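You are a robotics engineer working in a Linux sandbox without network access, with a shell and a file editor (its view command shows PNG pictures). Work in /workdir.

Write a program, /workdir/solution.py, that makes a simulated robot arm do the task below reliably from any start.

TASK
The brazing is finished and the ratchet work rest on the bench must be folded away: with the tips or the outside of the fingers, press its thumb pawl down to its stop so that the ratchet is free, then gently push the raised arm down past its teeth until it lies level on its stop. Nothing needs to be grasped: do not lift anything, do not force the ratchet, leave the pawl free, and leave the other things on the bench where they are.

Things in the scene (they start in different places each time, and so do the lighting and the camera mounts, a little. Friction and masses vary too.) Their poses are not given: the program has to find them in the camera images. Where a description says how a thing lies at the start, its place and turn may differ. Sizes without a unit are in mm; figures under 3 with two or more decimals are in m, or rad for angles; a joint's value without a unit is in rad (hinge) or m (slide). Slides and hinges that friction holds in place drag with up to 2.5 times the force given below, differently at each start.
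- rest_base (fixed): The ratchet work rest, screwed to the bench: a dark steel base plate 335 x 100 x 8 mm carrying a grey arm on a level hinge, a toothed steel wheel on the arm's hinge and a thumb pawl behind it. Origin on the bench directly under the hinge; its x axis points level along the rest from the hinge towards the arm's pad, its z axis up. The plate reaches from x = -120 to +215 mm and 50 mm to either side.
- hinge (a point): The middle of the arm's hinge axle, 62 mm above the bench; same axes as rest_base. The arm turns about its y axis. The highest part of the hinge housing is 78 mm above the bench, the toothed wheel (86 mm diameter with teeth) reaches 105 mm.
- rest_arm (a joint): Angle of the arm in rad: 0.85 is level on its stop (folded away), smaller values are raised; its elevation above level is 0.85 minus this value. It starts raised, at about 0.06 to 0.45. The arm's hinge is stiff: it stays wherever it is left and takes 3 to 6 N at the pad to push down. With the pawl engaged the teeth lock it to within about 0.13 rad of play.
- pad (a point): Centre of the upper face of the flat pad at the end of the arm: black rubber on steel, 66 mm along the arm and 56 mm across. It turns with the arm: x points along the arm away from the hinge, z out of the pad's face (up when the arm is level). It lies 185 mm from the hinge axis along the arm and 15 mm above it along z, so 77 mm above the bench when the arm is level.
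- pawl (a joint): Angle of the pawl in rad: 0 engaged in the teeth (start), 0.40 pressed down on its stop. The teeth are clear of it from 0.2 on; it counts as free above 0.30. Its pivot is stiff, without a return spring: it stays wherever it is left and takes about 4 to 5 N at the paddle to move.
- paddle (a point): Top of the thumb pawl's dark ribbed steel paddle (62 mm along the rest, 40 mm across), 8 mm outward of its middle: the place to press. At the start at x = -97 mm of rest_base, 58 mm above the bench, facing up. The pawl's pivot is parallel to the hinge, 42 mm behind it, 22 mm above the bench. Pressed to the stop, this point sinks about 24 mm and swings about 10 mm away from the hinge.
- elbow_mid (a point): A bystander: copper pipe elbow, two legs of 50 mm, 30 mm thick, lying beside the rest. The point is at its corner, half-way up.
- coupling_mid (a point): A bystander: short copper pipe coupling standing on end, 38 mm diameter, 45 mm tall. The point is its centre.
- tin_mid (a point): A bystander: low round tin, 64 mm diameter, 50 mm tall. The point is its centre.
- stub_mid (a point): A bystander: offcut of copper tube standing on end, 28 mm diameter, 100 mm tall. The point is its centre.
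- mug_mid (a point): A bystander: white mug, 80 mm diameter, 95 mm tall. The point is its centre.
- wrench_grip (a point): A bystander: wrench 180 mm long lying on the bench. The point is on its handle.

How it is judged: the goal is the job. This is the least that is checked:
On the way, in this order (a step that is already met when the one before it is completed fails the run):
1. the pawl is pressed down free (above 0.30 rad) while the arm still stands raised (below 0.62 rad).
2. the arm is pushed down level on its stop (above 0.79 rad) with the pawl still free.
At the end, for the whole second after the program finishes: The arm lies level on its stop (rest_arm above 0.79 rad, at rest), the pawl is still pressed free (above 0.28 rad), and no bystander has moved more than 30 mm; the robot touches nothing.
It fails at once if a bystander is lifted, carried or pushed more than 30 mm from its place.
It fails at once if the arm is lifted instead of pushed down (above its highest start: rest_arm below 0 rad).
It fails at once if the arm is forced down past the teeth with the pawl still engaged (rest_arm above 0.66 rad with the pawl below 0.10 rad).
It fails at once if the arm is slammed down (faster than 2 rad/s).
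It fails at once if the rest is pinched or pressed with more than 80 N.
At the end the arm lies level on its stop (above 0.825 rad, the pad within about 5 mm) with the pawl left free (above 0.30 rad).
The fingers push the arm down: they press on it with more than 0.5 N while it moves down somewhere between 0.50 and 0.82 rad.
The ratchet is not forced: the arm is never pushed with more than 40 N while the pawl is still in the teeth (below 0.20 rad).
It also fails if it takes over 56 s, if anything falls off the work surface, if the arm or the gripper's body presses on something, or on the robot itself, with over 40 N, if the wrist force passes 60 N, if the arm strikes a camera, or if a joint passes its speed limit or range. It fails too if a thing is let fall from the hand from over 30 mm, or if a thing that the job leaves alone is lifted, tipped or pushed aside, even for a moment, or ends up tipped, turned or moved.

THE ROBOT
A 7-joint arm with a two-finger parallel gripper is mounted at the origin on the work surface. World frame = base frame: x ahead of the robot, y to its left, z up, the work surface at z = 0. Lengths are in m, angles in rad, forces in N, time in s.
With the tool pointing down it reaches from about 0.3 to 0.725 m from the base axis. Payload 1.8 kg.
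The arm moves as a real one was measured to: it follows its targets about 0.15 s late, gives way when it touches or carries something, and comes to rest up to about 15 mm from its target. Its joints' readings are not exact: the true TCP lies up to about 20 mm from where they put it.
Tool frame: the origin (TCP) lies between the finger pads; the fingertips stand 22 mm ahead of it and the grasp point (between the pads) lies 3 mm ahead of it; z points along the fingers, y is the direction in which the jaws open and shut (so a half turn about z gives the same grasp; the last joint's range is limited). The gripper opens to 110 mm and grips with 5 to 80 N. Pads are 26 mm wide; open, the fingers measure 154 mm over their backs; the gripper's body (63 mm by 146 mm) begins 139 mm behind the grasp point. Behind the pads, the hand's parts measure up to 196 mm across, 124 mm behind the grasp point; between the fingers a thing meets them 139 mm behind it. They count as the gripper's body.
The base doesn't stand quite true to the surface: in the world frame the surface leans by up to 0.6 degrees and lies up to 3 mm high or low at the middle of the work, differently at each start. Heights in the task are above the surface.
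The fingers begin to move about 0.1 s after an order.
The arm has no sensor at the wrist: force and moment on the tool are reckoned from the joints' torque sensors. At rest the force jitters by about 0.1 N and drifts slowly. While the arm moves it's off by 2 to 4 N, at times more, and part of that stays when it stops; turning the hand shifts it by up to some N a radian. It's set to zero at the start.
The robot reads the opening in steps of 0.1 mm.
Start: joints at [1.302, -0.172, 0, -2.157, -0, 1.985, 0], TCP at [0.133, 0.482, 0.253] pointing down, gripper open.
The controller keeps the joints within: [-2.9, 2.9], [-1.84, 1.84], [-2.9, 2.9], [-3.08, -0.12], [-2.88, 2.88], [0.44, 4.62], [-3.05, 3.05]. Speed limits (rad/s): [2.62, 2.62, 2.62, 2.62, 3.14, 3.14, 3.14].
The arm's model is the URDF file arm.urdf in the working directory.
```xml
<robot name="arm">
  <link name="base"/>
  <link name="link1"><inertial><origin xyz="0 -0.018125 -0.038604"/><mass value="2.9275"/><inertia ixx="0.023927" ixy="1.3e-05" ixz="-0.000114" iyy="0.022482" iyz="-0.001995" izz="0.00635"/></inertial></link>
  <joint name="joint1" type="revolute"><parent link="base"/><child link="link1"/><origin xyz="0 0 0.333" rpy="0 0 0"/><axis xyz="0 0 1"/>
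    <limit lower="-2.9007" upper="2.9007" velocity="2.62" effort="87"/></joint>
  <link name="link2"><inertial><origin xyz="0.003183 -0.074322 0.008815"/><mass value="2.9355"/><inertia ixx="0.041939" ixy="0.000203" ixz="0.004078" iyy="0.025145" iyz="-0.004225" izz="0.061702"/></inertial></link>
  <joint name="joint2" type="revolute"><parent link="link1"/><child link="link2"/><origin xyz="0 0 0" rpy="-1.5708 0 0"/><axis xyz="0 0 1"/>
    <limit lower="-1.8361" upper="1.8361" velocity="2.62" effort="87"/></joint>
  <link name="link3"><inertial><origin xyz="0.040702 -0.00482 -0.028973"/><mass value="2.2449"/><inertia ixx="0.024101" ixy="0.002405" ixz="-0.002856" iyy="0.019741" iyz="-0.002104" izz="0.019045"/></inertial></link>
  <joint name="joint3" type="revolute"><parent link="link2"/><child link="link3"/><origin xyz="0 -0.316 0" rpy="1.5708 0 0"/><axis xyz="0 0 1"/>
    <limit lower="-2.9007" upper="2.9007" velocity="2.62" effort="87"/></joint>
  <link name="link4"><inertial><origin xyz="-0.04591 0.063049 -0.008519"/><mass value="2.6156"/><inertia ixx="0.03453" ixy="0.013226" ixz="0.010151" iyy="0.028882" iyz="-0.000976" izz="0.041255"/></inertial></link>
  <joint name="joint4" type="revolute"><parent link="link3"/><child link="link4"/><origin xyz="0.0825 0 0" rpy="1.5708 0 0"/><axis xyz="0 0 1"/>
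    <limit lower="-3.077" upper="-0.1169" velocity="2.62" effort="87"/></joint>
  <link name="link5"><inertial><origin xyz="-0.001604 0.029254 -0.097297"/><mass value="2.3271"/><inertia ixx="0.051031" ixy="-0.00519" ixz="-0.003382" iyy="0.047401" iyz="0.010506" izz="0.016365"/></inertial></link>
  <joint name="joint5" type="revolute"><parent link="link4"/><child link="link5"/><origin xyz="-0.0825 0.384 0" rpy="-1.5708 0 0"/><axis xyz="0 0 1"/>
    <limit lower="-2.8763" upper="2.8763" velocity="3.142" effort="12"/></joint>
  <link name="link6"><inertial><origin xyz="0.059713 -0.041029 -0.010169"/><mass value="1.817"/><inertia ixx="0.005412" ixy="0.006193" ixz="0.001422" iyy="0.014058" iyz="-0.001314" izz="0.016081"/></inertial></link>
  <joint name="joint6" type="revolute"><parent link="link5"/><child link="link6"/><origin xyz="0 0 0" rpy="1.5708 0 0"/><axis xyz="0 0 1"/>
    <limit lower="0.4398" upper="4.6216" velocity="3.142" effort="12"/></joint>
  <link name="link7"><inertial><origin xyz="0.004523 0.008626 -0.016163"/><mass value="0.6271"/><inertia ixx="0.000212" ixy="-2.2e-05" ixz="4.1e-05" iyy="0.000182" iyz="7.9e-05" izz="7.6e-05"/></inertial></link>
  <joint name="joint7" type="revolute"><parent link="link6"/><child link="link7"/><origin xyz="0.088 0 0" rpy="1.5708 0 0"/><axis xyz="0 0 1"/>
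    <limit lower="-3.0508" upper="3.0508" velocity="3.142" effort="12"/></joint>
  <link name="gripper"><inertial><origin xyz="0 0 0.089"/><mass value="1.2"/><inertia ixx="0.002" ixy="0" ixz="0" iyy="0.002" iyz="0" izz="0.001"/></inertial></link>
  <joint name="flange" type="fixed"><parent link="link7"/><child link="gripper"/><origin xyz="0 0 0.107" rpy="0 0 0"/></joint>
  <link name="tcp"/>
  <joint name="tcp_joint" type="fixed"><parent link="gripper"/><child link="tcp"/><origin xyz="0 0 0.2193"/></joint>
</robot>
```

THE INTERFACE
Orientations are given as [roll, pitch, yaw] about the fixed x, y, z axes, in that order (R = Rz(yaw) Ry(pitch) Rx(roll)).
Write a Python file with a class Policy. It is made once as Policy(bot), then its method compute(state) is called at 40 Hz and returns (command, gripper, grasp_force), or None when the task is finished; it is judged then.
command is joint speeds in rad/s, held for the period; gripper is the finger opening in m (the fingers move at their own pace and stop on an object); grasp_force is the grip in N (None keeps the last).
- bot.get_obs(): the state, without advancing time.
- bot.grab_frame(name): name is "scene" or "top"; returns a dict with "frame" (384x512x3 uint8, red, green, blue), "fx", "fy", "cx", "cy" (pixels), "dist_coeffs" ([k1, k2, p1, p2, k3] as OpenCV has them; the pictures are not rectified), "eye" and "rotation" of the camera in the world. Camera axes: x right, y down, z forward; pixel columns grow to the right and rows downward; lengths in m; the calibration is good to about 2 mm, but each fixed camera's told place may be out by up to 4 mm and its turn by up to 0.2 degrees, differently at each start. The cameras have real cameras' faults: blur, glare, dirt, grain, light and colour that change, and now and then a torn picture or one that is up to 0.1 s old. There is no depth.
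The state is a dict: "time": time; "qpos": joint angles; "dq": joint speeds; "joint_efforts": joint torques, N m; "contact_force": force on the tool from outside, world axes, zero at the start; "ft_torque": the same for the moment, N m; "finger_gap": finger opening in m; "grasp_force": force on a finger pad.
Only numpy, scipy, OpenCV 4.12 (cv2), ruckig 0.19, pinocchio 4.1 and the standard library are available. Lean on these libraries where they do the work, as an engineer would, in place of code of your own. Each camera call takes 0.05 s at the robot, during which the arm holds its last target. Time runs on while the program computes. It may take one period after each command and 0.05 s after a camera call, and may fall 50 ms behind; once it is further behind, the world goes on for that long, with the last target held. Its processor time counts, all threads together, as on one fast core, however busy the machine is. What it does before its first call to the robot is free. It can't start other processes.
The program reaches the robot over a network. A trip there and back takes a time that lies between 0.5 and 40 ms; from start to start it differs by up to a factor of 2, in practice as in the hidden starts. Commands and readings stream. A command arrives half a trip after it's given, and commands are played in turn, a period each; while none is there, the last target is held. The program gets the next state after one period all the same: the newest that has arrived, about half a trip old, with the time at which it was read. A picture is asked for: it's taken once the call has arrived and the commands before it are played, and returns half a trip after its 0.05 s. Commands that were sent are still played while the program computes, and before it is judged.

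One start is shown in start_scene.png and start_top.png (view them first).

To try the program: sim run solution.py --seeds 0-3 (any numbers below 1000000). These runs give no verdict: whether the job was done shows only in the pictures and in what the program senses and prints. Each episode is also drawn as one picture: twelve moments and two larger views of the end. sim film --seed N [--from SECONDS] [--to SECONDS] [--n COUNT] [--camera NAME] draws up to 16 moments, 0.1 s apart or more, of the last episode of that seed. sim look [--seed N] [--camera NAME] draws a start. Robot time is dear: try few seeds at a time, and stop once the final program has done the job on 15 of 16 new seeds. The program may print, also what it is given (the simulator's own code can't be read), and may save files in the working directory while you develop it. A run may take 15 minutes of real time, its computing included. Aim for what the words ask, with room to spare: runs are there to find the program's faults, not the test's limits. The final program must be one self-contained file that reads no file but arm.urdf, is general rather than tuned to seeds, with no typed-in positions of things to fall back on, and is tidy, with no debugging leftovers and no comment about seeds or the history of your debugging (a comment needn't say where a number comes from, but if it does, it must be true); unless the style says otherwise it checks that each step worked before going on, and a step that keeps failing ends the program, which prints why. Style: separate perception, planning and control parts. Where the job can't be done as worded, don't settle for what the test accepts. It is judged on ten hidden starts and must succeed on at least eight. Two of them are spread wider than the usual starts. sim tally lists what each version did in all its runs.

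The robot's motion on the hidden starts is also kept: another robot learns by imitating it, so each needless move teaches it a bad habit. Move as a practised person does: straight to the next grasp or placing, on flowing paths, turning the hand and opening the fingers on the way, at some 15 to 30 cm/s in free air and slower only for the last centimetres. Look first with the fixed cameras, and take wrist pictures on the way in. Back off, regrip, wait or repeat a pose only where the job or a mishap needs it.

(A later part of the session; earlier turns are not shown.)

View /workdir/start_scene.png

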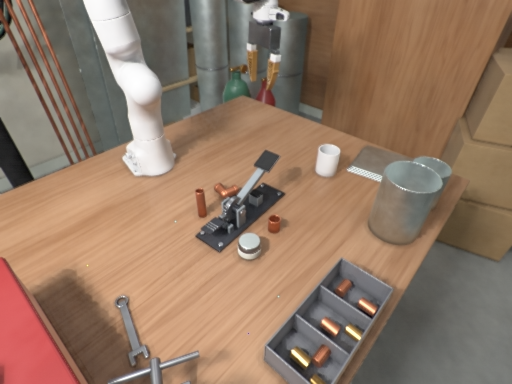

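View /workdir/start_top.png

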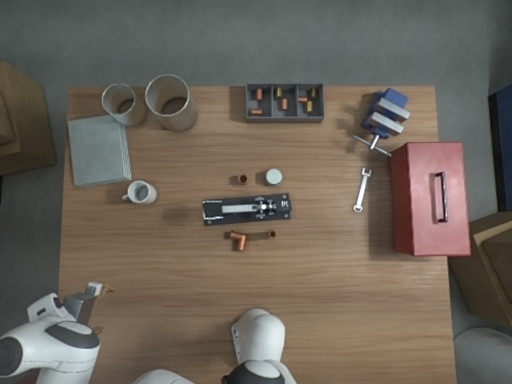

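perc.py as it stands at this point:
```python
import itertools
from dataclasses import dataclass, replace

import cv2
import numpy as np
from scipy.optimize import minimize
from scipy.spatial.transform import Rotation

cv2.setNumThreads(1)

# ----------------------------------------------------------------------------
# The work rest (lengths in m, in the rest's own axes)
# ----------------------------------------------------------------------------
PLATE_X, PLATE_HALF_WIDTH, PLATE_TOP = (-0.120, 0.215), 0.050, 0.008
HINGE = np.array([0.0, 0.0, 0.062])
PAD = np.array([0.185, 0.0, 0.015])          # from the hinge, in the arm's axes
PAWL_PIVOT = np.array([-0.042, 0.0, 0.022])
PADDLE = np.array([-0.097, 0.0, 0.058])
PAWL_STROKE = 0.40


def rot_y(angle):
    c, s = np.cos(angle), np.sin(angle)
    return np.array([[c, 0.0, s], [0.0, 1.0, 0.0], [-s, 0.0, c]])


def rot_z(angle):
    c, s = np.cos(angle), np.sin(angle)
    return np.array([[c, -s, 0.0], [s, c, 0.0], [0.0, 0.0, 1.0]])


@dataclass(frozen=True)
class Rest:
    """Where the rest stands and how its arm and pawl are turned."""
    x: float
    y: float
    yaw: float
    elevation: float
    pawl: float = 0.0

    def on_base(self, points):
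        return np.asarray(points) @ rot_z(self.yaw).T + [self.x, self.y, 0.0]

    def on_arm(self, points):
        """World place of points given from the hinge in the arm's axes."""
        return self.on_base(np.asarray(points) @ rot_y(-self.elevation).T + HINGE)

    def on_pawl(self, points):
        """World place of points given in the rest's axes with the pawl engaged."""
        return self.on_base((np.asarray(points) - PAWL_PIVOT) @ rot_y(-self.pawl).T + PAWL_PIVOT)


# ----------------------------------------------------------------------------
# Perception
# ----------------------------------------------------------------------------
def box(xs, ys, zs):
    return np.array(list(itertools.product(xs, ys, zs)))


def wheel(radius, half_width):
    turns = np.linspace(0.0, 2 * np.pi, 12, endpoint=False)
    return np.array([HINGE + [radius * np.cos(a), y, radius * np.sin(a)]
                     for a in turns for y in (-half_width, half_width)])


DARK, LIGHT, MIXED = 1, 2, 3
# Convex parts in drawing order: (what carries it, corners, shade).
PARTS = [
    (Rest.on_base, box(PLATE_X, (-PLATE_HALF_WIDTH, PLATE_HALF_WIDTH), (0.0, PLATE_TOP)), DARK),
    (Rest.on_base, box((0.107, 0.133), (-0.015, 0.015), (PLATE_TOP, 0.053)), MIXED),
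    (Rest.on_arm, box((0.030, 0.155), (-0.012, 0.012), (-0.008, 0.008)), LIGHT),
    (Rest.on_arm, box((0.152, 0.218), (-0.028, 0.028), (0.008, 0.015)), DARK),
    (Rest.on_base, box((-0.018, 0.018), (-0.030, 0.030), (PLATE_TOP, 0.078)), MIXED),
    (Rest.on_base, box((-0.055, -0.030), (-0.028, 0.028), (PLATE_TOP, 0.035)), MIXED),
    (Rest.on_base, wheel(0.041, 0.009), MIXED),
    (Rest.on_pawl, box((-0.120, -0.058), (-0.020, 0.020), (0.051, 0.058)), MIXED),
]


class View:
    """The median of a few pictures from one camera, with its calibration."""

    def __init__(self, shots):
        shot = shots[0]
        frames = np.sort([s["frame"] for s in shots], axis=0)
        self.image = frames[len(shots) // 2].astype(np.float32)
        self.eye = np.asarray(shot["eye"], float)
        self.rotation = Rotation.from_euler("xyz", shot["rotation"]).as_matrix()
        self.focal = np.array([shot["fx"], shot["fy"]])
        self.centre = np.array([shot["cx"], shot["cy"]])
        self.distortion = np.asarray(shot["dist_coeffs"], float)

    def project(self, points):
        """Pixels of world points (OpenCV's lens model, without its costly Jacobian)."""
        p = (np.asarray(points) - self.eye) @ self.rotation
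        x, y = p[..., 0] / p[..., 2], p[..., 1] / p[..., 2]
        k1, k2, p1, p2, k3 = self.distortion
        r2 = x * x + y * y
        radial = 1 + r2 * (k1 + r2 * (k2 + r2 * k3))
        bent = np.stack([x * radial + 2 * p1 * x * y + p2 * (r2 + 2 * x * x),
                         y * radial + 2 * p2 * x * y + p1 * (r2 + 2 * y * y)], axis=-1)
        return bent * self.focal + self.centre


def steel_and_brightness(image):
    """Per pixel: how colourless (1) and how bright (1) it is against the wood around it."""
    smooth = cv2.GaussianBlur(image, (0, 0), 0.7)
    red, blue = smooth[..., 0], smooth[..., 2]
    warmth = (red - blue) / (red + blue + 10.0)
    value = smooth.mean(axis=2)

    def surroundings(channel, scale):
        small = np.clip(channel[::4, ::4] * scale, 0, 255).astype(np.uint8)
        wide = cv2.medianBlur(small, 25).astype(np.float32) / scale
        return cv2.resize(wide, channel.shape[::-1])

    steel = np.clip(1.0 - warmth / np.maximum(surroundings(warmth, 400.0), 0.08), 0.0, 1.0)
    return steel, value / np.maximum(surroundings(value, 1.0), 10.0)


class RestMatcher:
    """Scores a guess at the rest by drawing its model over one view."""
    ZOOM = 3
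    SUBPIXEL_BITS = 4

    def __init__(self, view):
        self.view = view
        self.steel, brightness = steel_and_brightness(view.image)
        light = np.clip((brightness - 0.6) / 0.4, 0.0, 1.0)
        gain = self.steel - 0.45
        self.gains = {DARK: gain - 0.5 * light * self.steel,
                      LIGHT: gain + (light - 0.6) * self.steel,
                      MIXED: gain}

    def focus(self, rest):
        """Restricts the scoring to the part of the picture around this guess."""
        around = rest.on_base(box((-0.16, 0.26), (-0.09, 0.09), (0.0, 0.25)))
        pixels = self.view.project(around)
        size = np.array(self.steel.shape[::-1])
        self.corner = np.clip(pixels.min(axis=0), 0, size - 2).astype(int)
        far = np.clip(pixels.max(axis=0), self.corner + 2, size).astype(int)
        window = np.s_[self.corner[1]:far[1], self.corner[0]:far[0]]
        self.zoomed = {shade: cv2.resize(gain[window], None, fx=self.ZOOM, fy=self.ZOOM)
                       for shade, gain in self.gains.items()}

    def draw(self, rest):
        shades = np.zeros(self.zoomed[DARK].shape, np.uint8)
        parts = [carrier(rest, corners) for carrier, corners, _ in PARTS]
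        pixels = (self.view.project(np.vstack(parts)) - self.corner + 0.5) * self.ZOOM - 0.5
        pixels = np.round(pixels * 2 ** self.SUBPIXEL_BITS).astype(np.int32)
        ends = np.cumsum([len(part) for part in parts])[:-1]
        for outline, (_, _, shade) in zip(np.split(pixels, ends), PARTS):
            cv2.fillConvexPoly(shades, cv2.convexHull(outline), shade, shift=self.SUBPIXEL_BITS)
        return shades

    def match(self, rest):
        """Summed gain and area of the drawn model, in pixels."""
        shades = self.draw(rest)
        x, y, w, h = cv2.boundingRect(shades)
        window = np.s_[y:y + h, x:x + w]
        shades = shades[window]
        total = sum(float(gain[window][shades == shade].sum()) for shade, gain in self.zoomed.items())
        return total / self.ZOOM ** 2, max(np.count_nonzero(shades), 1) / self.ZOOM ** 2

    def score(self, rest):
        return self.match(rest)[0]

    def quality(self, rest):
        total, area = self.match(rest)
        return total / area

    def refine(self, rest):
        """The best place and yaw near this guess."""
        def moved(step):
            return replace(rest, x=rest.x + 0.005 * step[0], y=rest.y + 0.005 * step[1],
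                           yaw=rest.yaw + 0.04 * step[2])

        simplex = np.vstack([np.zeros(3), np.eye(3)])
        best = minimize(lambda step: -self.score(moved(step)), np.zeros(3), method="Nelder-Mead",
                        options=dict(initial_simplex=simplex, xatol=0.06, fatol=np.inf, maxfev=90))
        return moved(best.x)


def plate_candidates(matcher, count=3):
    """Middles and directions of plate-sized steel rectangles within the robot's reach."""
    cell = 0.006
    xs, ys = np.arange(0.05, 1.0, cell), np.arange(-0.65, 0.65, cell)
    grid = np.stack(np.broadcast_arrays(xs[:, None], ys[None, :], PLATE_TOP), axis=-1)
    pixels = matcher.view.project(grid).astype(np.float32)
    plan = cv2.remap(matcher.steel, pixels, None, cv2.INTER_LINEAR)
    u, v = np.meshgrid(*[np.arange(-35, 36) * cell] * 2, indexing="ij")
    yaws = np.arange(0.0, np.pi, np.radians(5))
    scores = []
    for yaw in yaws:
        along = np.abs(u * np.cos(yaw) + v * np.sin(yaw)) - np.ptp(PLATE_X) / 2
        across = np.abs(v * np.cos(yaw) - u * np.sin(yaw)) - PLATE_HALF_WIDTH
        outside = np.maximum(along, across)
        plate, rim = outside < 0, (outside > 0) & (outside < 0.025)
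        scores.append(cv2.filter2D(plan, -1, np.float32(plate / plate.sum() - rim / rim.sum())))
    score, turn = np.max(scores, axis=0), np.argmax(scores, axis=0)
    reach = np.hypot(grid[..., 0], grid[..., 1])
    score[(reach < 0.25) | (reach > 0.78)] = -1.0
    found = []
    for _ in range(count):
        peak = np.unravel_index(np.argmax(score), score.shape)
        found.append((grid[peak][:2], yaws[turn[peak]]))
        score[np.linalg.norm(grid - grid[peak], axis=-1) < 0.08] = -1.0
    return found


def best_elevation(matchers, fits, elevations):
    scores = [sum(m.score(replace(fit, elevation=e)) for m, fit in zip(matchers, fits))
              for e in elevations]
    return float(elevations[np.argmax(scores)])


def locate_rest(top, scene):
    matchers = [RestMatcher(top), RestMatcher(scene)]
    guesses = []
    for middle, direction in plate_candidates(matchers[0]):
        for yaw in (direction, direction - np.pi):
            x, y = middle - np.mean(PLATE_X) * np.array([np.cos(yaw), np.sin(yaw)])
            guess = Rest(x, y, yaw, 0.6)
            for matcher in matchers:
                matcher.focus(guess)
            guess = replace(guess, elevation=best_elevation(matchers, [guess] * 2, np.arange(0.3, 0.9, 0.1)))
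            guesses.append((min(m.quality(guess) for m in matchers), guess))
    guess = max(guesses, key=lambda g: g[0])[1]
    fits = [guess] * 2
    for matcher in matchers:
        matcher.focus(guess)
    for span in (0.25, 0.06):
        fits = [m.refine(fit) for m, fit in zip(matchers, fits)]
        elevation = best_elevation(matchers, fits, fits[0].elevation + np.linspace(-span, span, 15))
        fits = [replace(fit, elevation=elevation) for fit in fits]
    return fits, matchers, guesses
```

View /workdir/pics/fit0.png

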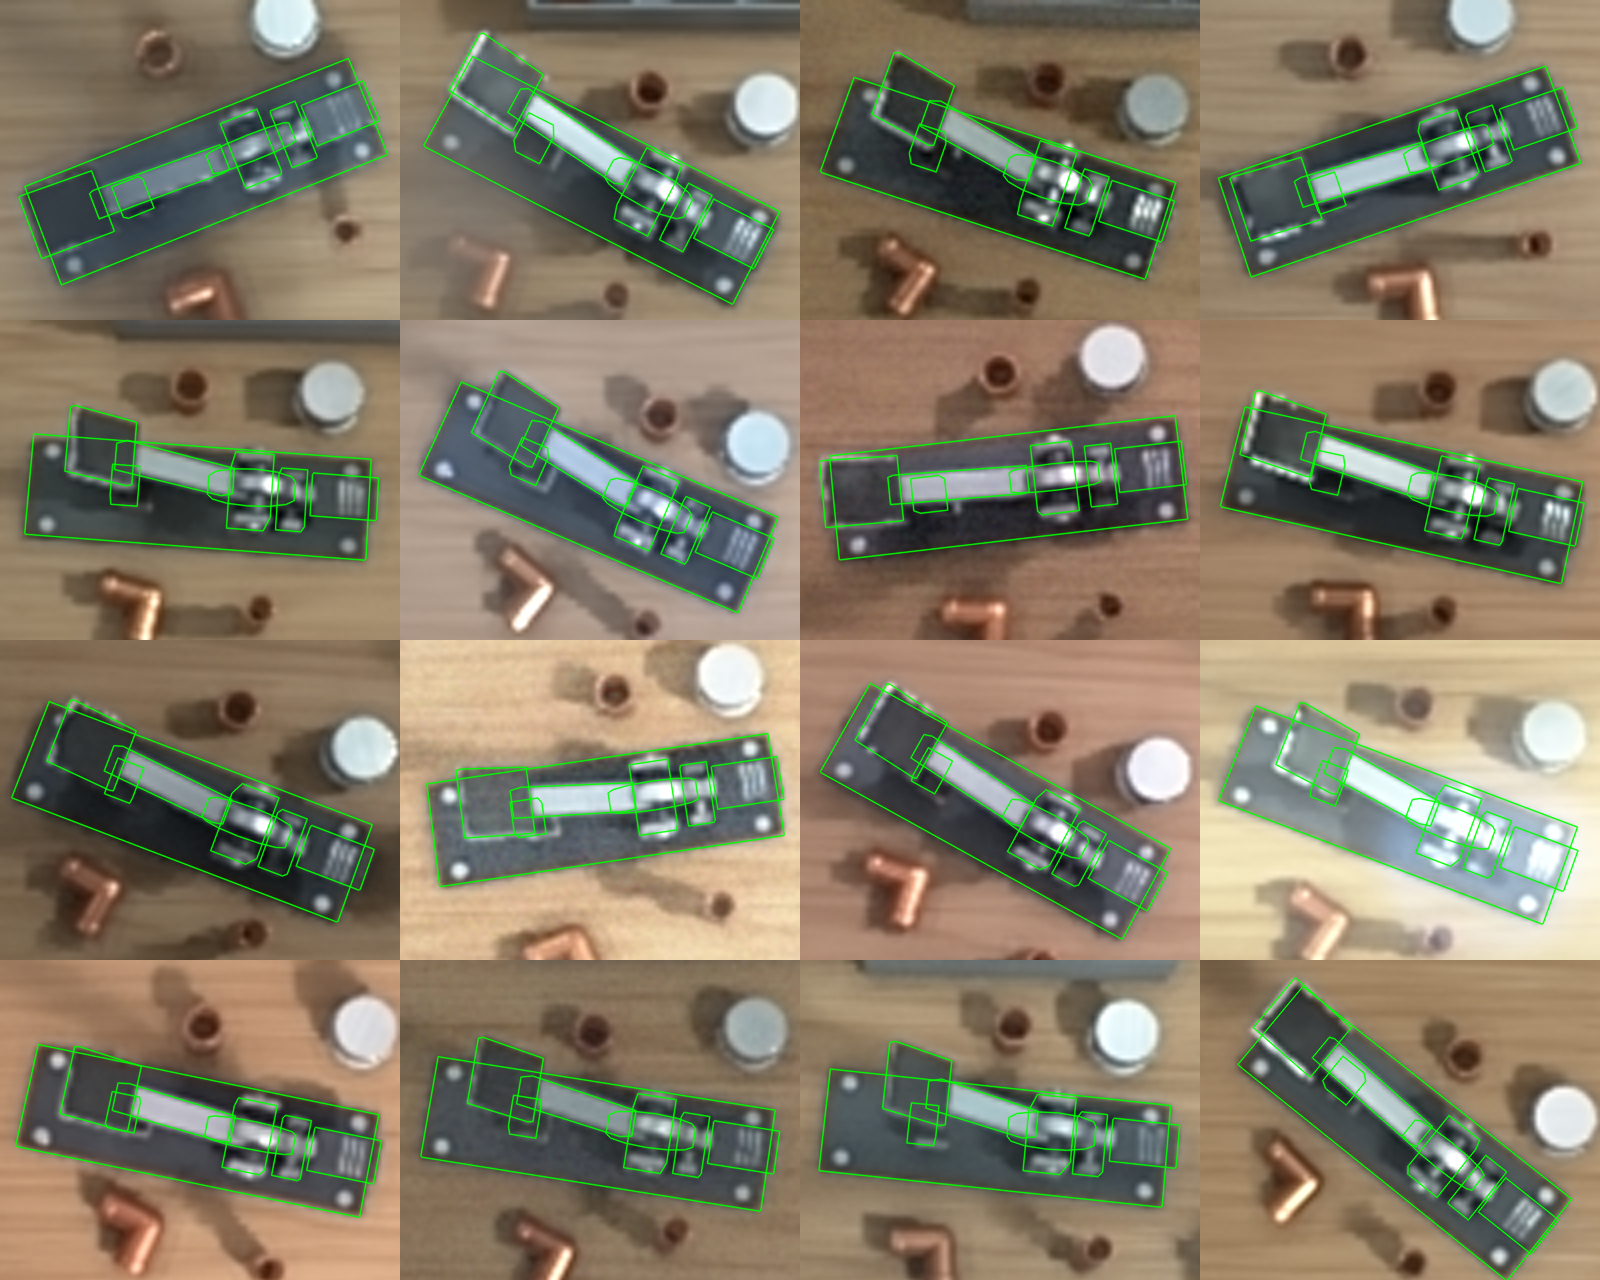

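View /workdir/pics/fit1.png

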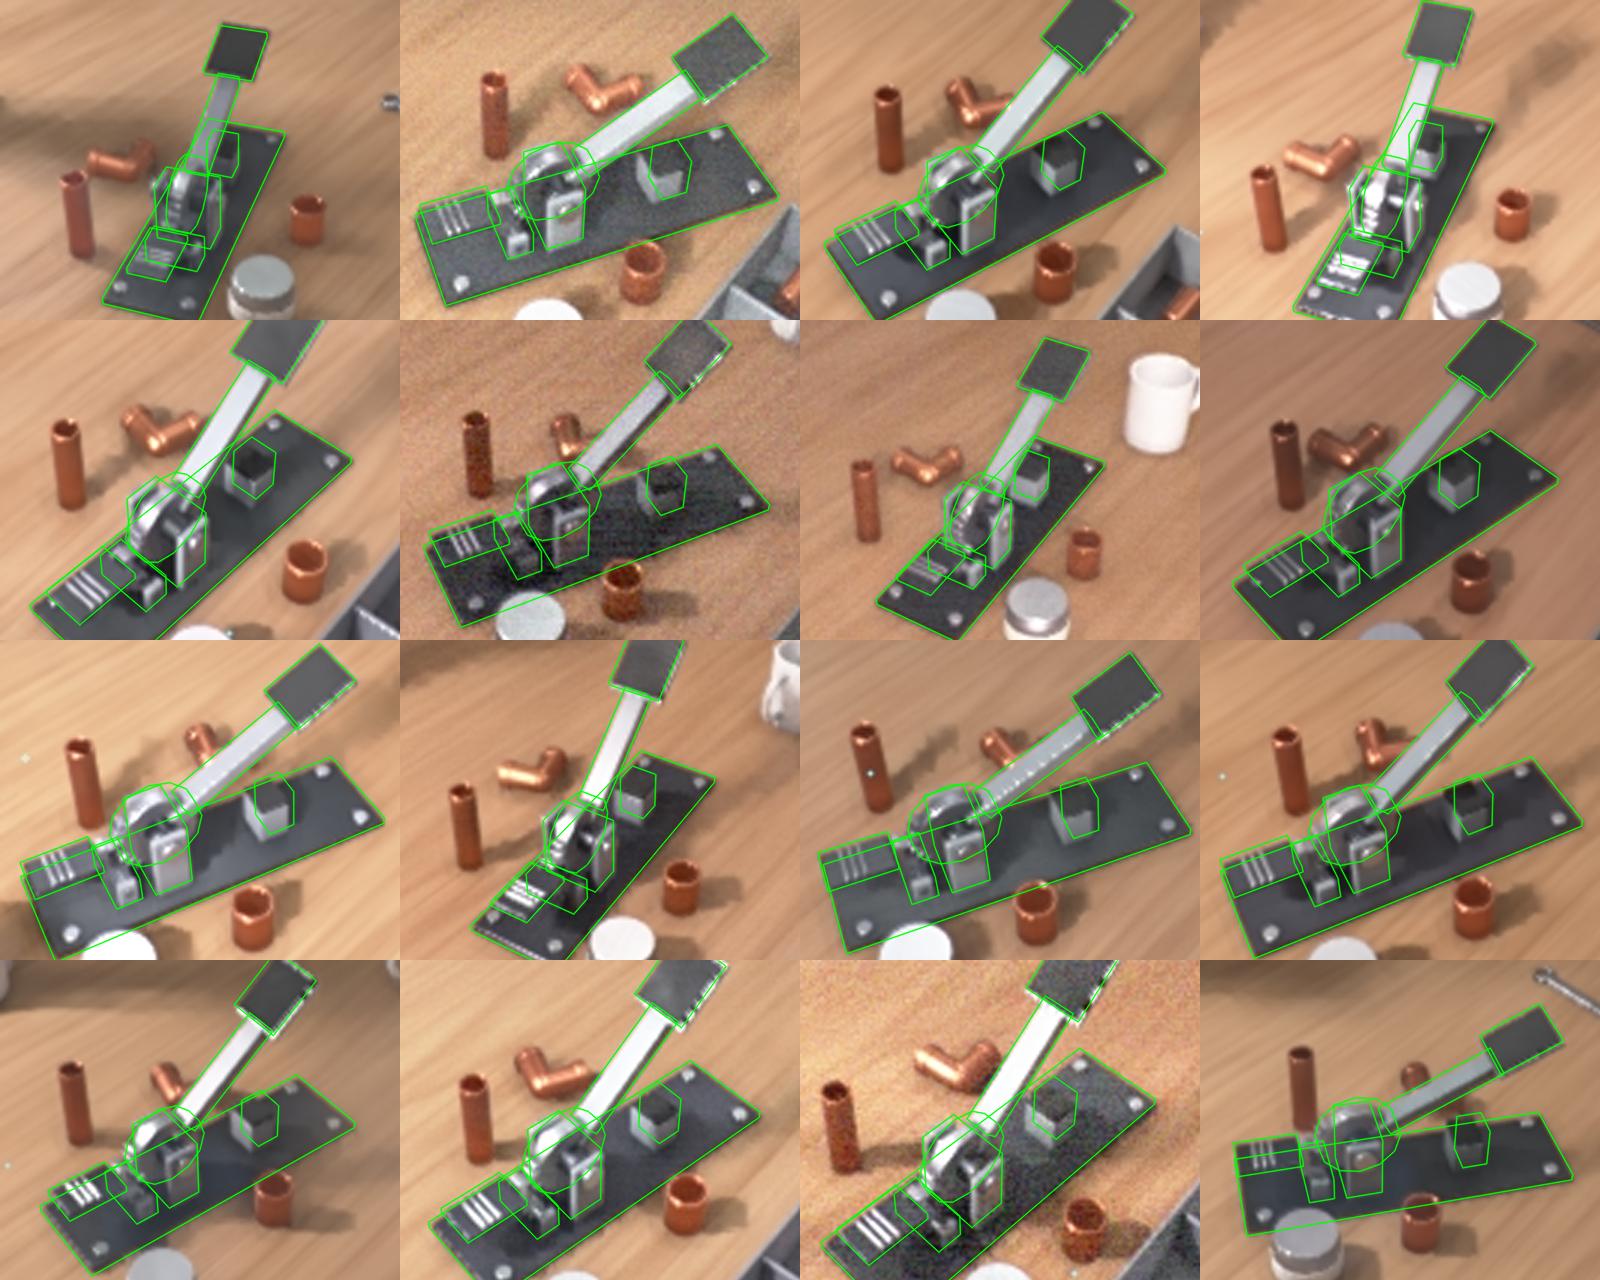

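```bash
cd /workdir; sed -i 's/(0.107, 0.133)/(0.100, 0.130)/' perc.py; cat > ctl0.py <<'E'

import pinocchio as pin, pickle, os
from ruckig import InputParameter, Ruckig, Trajectory
DT=0.025
TIP=0.022
class Kin:
    def __init__(s):
        s.m=pin.buildModelFromUrdf('arm.urdf'); s.d=s.m.createData(); s.f=s.m.getFrameId('tcp')
    def tip(s,q):
        pin.framesForwardKinematics(s.m,s.d,q); T=s.d.oMf[s.f]
        return T.translation+TIP*T.rotation[:,2],T.rotation.copy()
    def ik(s,q,p,yaw):
        R=rot_z(yaw)@np.diag([1.,-1,-1]); q=q.copy()
        for _ in range(2):
            pp,RR=s.tip(q)
            J=pin.computeFrameJacobian(s.m,s.d,q,s.f,pin.LOCAL_WORLD_ALIGNED)
            J[:3]-=pin.skew(TIP*RR[:,2])@J[3:]
            e=np.r_[p-pp,pin.log3(R@RR.T)]
            Ji=J.T@np.linalg.inv(J@J.T+1e-5*np.eye(6))
            n=np.zeros(7); n[2]=-0.1*q[2]
            q+=Ji@e+n-Ji@(J@n)
        return q
def bez(P,n=200):
    from scipy.interpolate import BPoly
    return BPoly(np.array(P)[:,None,:],[0,1])(np.linspace(0,1,n))
class Policy:
    def __init__(s,bot):
        s.bot=bot; s.k=Kin(); s.g=s.run(); s.log=[]; s.pics={}; s.ph=''
    def compute(s,st):
        s.st=st
        c=next(s.g,None)
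        if c is None:
            pickle.dump((s.log,s.pics,s.fits),open('/workdir/logs/l%03d_%d.pkl'%(len(os.listdir('/workdir/logs')),os.getpid()),'wb')); return None
        s.log.append(dict(st,ph=s.ph,ref=s.p.copy(),tip=s.k.tip(st['qpos'])[0],qc=s.q.copy()))
        return c,0.002,20
    def to(s,p,yaw=None):
        if yaw is not None: s.yaw=yaw
        s.p=np.array(p); q=s.k.ik(s.q,s.p,s.yaw); v=(q-s.q)/DT; s.q=q; return v
    def snap(s,name):
        s.pics[name]=({n:[s.bot.grab_frame(n) for _ in range(3)] for n in('scene','top')},s.bot.get_obs())
    def hold(s,t):
        for _ in range(int(t/DT)): yield s.to(s.p)
    def follow(s,pts,v,yaw=None):
        L=np.r_[0,np.cumsum(np.linalg.norm(np.diff(pts,axis=0),axis=1))]
        i=InputParameter(1); i.current_position=[0]; i.target_position=[L[-1]]; i.max_velocity=[v]; i.max_acceleration=[.6]; i.max_jerk=[3.]
        tr=Trajectory(1); Ruckig(1).calculate(i,tr); y0=s.yaw; yaw=y0 if yaw is None else yaw
        for t in np.arange(DT,tr.duration+DT,DT):
            d=tr.at_time(min(t,tr.duration))[0][0]; u=d/L[-1]
            yield s.to([np.interp(d,L,pts[:,k]) for k in range(3)],y0+(yaw-y0)*u*u*(3-2*u))
    def run(s):
        s.snap('start'); d=s.pics['start'][0]
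        s.fits,_,_=locate_rest(View(d['top']),View(d['scene'])); a,b=s.fits
        r=Rest((a.x+b.x)/2,(a.y+b.y)/2,(a.yaw+b.yaw)/2,a.elevation); print(r)
        s.q=s.st['qpos'].copy(); s.p,R=s.k.tip(s.q); s.yaw=np.arctan2(R[1,0],R[0,0])
        up=np.array([0,0,1.])
        h=r.on_base(PADDLE)+0.05*up
        s.ph='go'
        yield from s.follow(bez([s.p,(s.p+h)/2*[1,1,0]+.36*up,h*[1,1,0]+.33*up,h]),.28,r.yaw-np.pi/2)
        s.ph='hover'
        yield from s.hold(1.); s.snap('hover')
        f0=s.st['contact_force'].copy(); s.ph='pawl'
        for z in np.arange(0.05,-0.07,-0.03*DT):
            p=r.on_base(PADDLE)+z*up if z>0 else r.on_base(PADDLE+[max(z*.4,-.012),0,z])
            yield s.to(p)
            if np.linalg.norm(s.st['contact_force']-f0)>22: break
        s.ph='pawlhold'
        yield from s.hold(.4); s.snap('pawl')
        s.ph='over'
        e=r.elevation+.22
        h=replace(r,elevation=e).on_arm(PAD)
        yield from s.follow(bez([s.p,s.p+.15*up,h+.05*up+.3*(s.p-h)*[1,1,0],h]),.25)
        s.ph='hover2'
        yield from s.hold(.6); s.snap('hover2')
        f0=s.st['contact_force'].copy(); s.ph='arm'
        while e>-.3:
            e-=DT*(.3 if e>.1 else .15)
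            yield s.to(replace(r,elevation=e).on_arm(PAD))
            if np.linalg.norm(s.st['contact_force']-f0)>24: break
        s.ph='armhold'
        yield from s.hold(.4); s.snap('arm')
        s.ph='up'
        yield from s.follow(np.array([s.p,s.p+.1*up]),.2)
        yield from s.hold(.4); s.snap('end')
E
mkdir -p logs; cat perc.py ctl0.py > ex.py; sim run ex.py --seeds 0; sim run ex.py --seeds 4
```

```text
seed 0: ran (20.43 s, 0.26 s of it while the program computed)
  peaks (forces smoothed over 0.04 s; joint_speed as a share of its limit): {'wrist_N': 25.69, 'joint_speed': 0.27}
  printed:
    Rest(x=np.float64(0.6162963001514115), y=np.float64(-0.07997883951333078), yaw=np.float64(1.0754891675405873), elevation=0.5385714285714287, pawl=0.0)
seed 0 drawn, picture: /workdir/pics/film_17_0.png
1 run
seed 4: ran (21.15 s, 0.34 s of it while the program computed)
  peaks (forces smoothed over 0.04 s; joint_speed as a share of its limit): {'wrist_N': 25.95, 'joint_speed': 0.26}
  printed:
    Rest(x=np.float64(0.619884705157246), y=np.float64(-0.10113200972005873), yaw=np.float64(1.5112070627990055), elevation=0.6557142857142859, pawl=0.0)
seed 4 drawn, picture: /workdir/pics/film_18_4.png
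1 run
```

View /workdir/pics/film_17_0.png

```bash
cd /workdir; cat > lg.py <<'E'
import sys,glob,pickle,numpy as np
from ex import *
np.set_printoptions(precision=1,suppress=True,linewidth=200)
log,pics,fits=pickle.load(open(sorted(glob.glob('logs/l*'))[int(sys.argv[1])],'rb'))
r=fits[0]; R=rot_z(r.yaw); o=np.array([r.x,r.y,0])
for l in log[::int(sys.argv[2])]:
    print('%.2f %-8s'%(l['time'],l['ph']),'ref',1e3*(l['ref']-o)@R,'tip',1e3*(l['tip']-o)@R,'F',l['contact_force']@R, '%.4f'%l['finger_gap'])
E
python3 lg.py 0 4
cat > hv.py <<'E'
import sys,glob,pickle
from ex import *
k=Kin(); rows=[]
for fn in sorted(glob.glob('logs/l*'))[-2:]:
  log,pics,fits=pickle.load(open(fn,'rb')); row=[]
  for name,cam in(('hover','scene'),('pawl','scene'),('hover2','scene'),('arm','scene'),('hover','top')):
    d,st=pics[name]; V=View(d[cam]); p,R=k.tip(st['qpos'])
    c=V.project(p+[0,0,.08]).astype(int)-[40,75]; s=4
    im=cv2.resize(V.image[c[1]:c[1]+140,c[0]:c[0]+85].astype(np.uint8),None,fx=s,fy=s,interpolation=cv2.INTER_CUBIC)
    for b in(box((-.013,.013),(0,0),(0,0)),box((-.0315,.0315),(-.073,.073),(-.158,-.158))):
      for u in (V.project(b@R.T+p)-c+.5)*s: cv2.circle(im,tuple(u.astype(int)),2,(0,255,0),-1)
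    row.append(im)
  rows.append(np.hstack(row))
cv2.imwrite('pics/z.png',np.vstack(rows)[...,::-1])
E
python3 hv.py
```

View /workdir/pics/z.png

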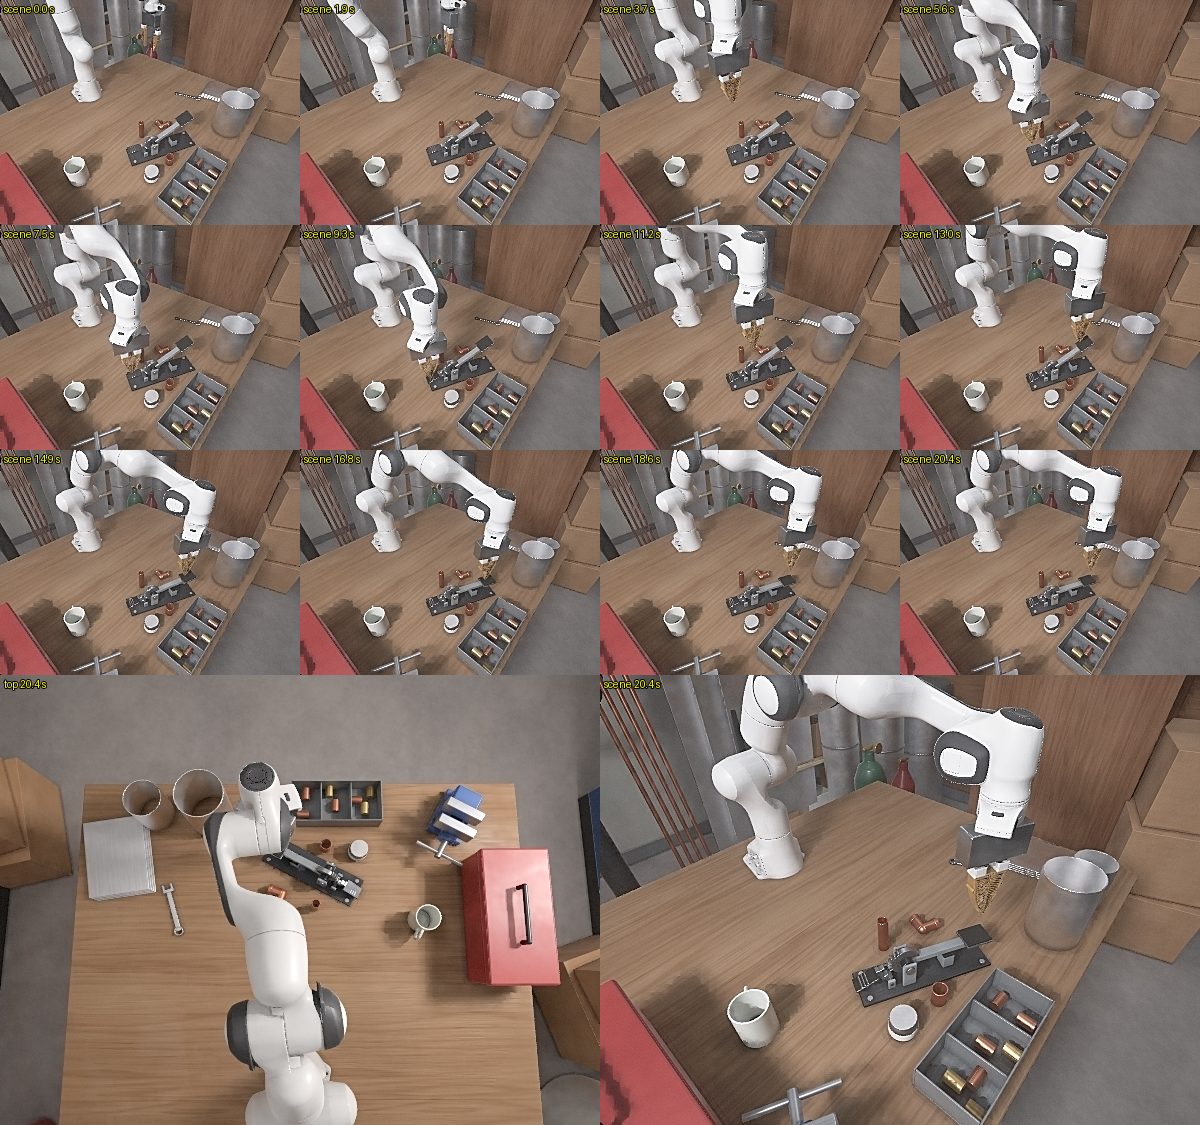

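```text
Traceback (most recent call last):
  File "/workdir/lg.py", line 4, in <module>
    log,pics,fits=pickle.load(open(sorted(glob.glob('logs/l*'))[int(sys.argv[1])],'rb'))
                  ~~~~~~~~~~~^^^^^^^^^^^^^^^^^^^^^^^^^^^^^^^^^^^^^^^^^^^^^^^^^^^^^^^^^^^
ModuleNotFoundError: No module named 'program'
Traceback (most recent call last):
  File "/workdir/hv.py", line 5, in <module>
    log,pics,fits=pickle.load(open(fn,'rb')); row=[]
                  ~~~~~~~~~~~^^^^^^^^^^^^^^^
ModuleNotFoundError: No module named 'program'
```

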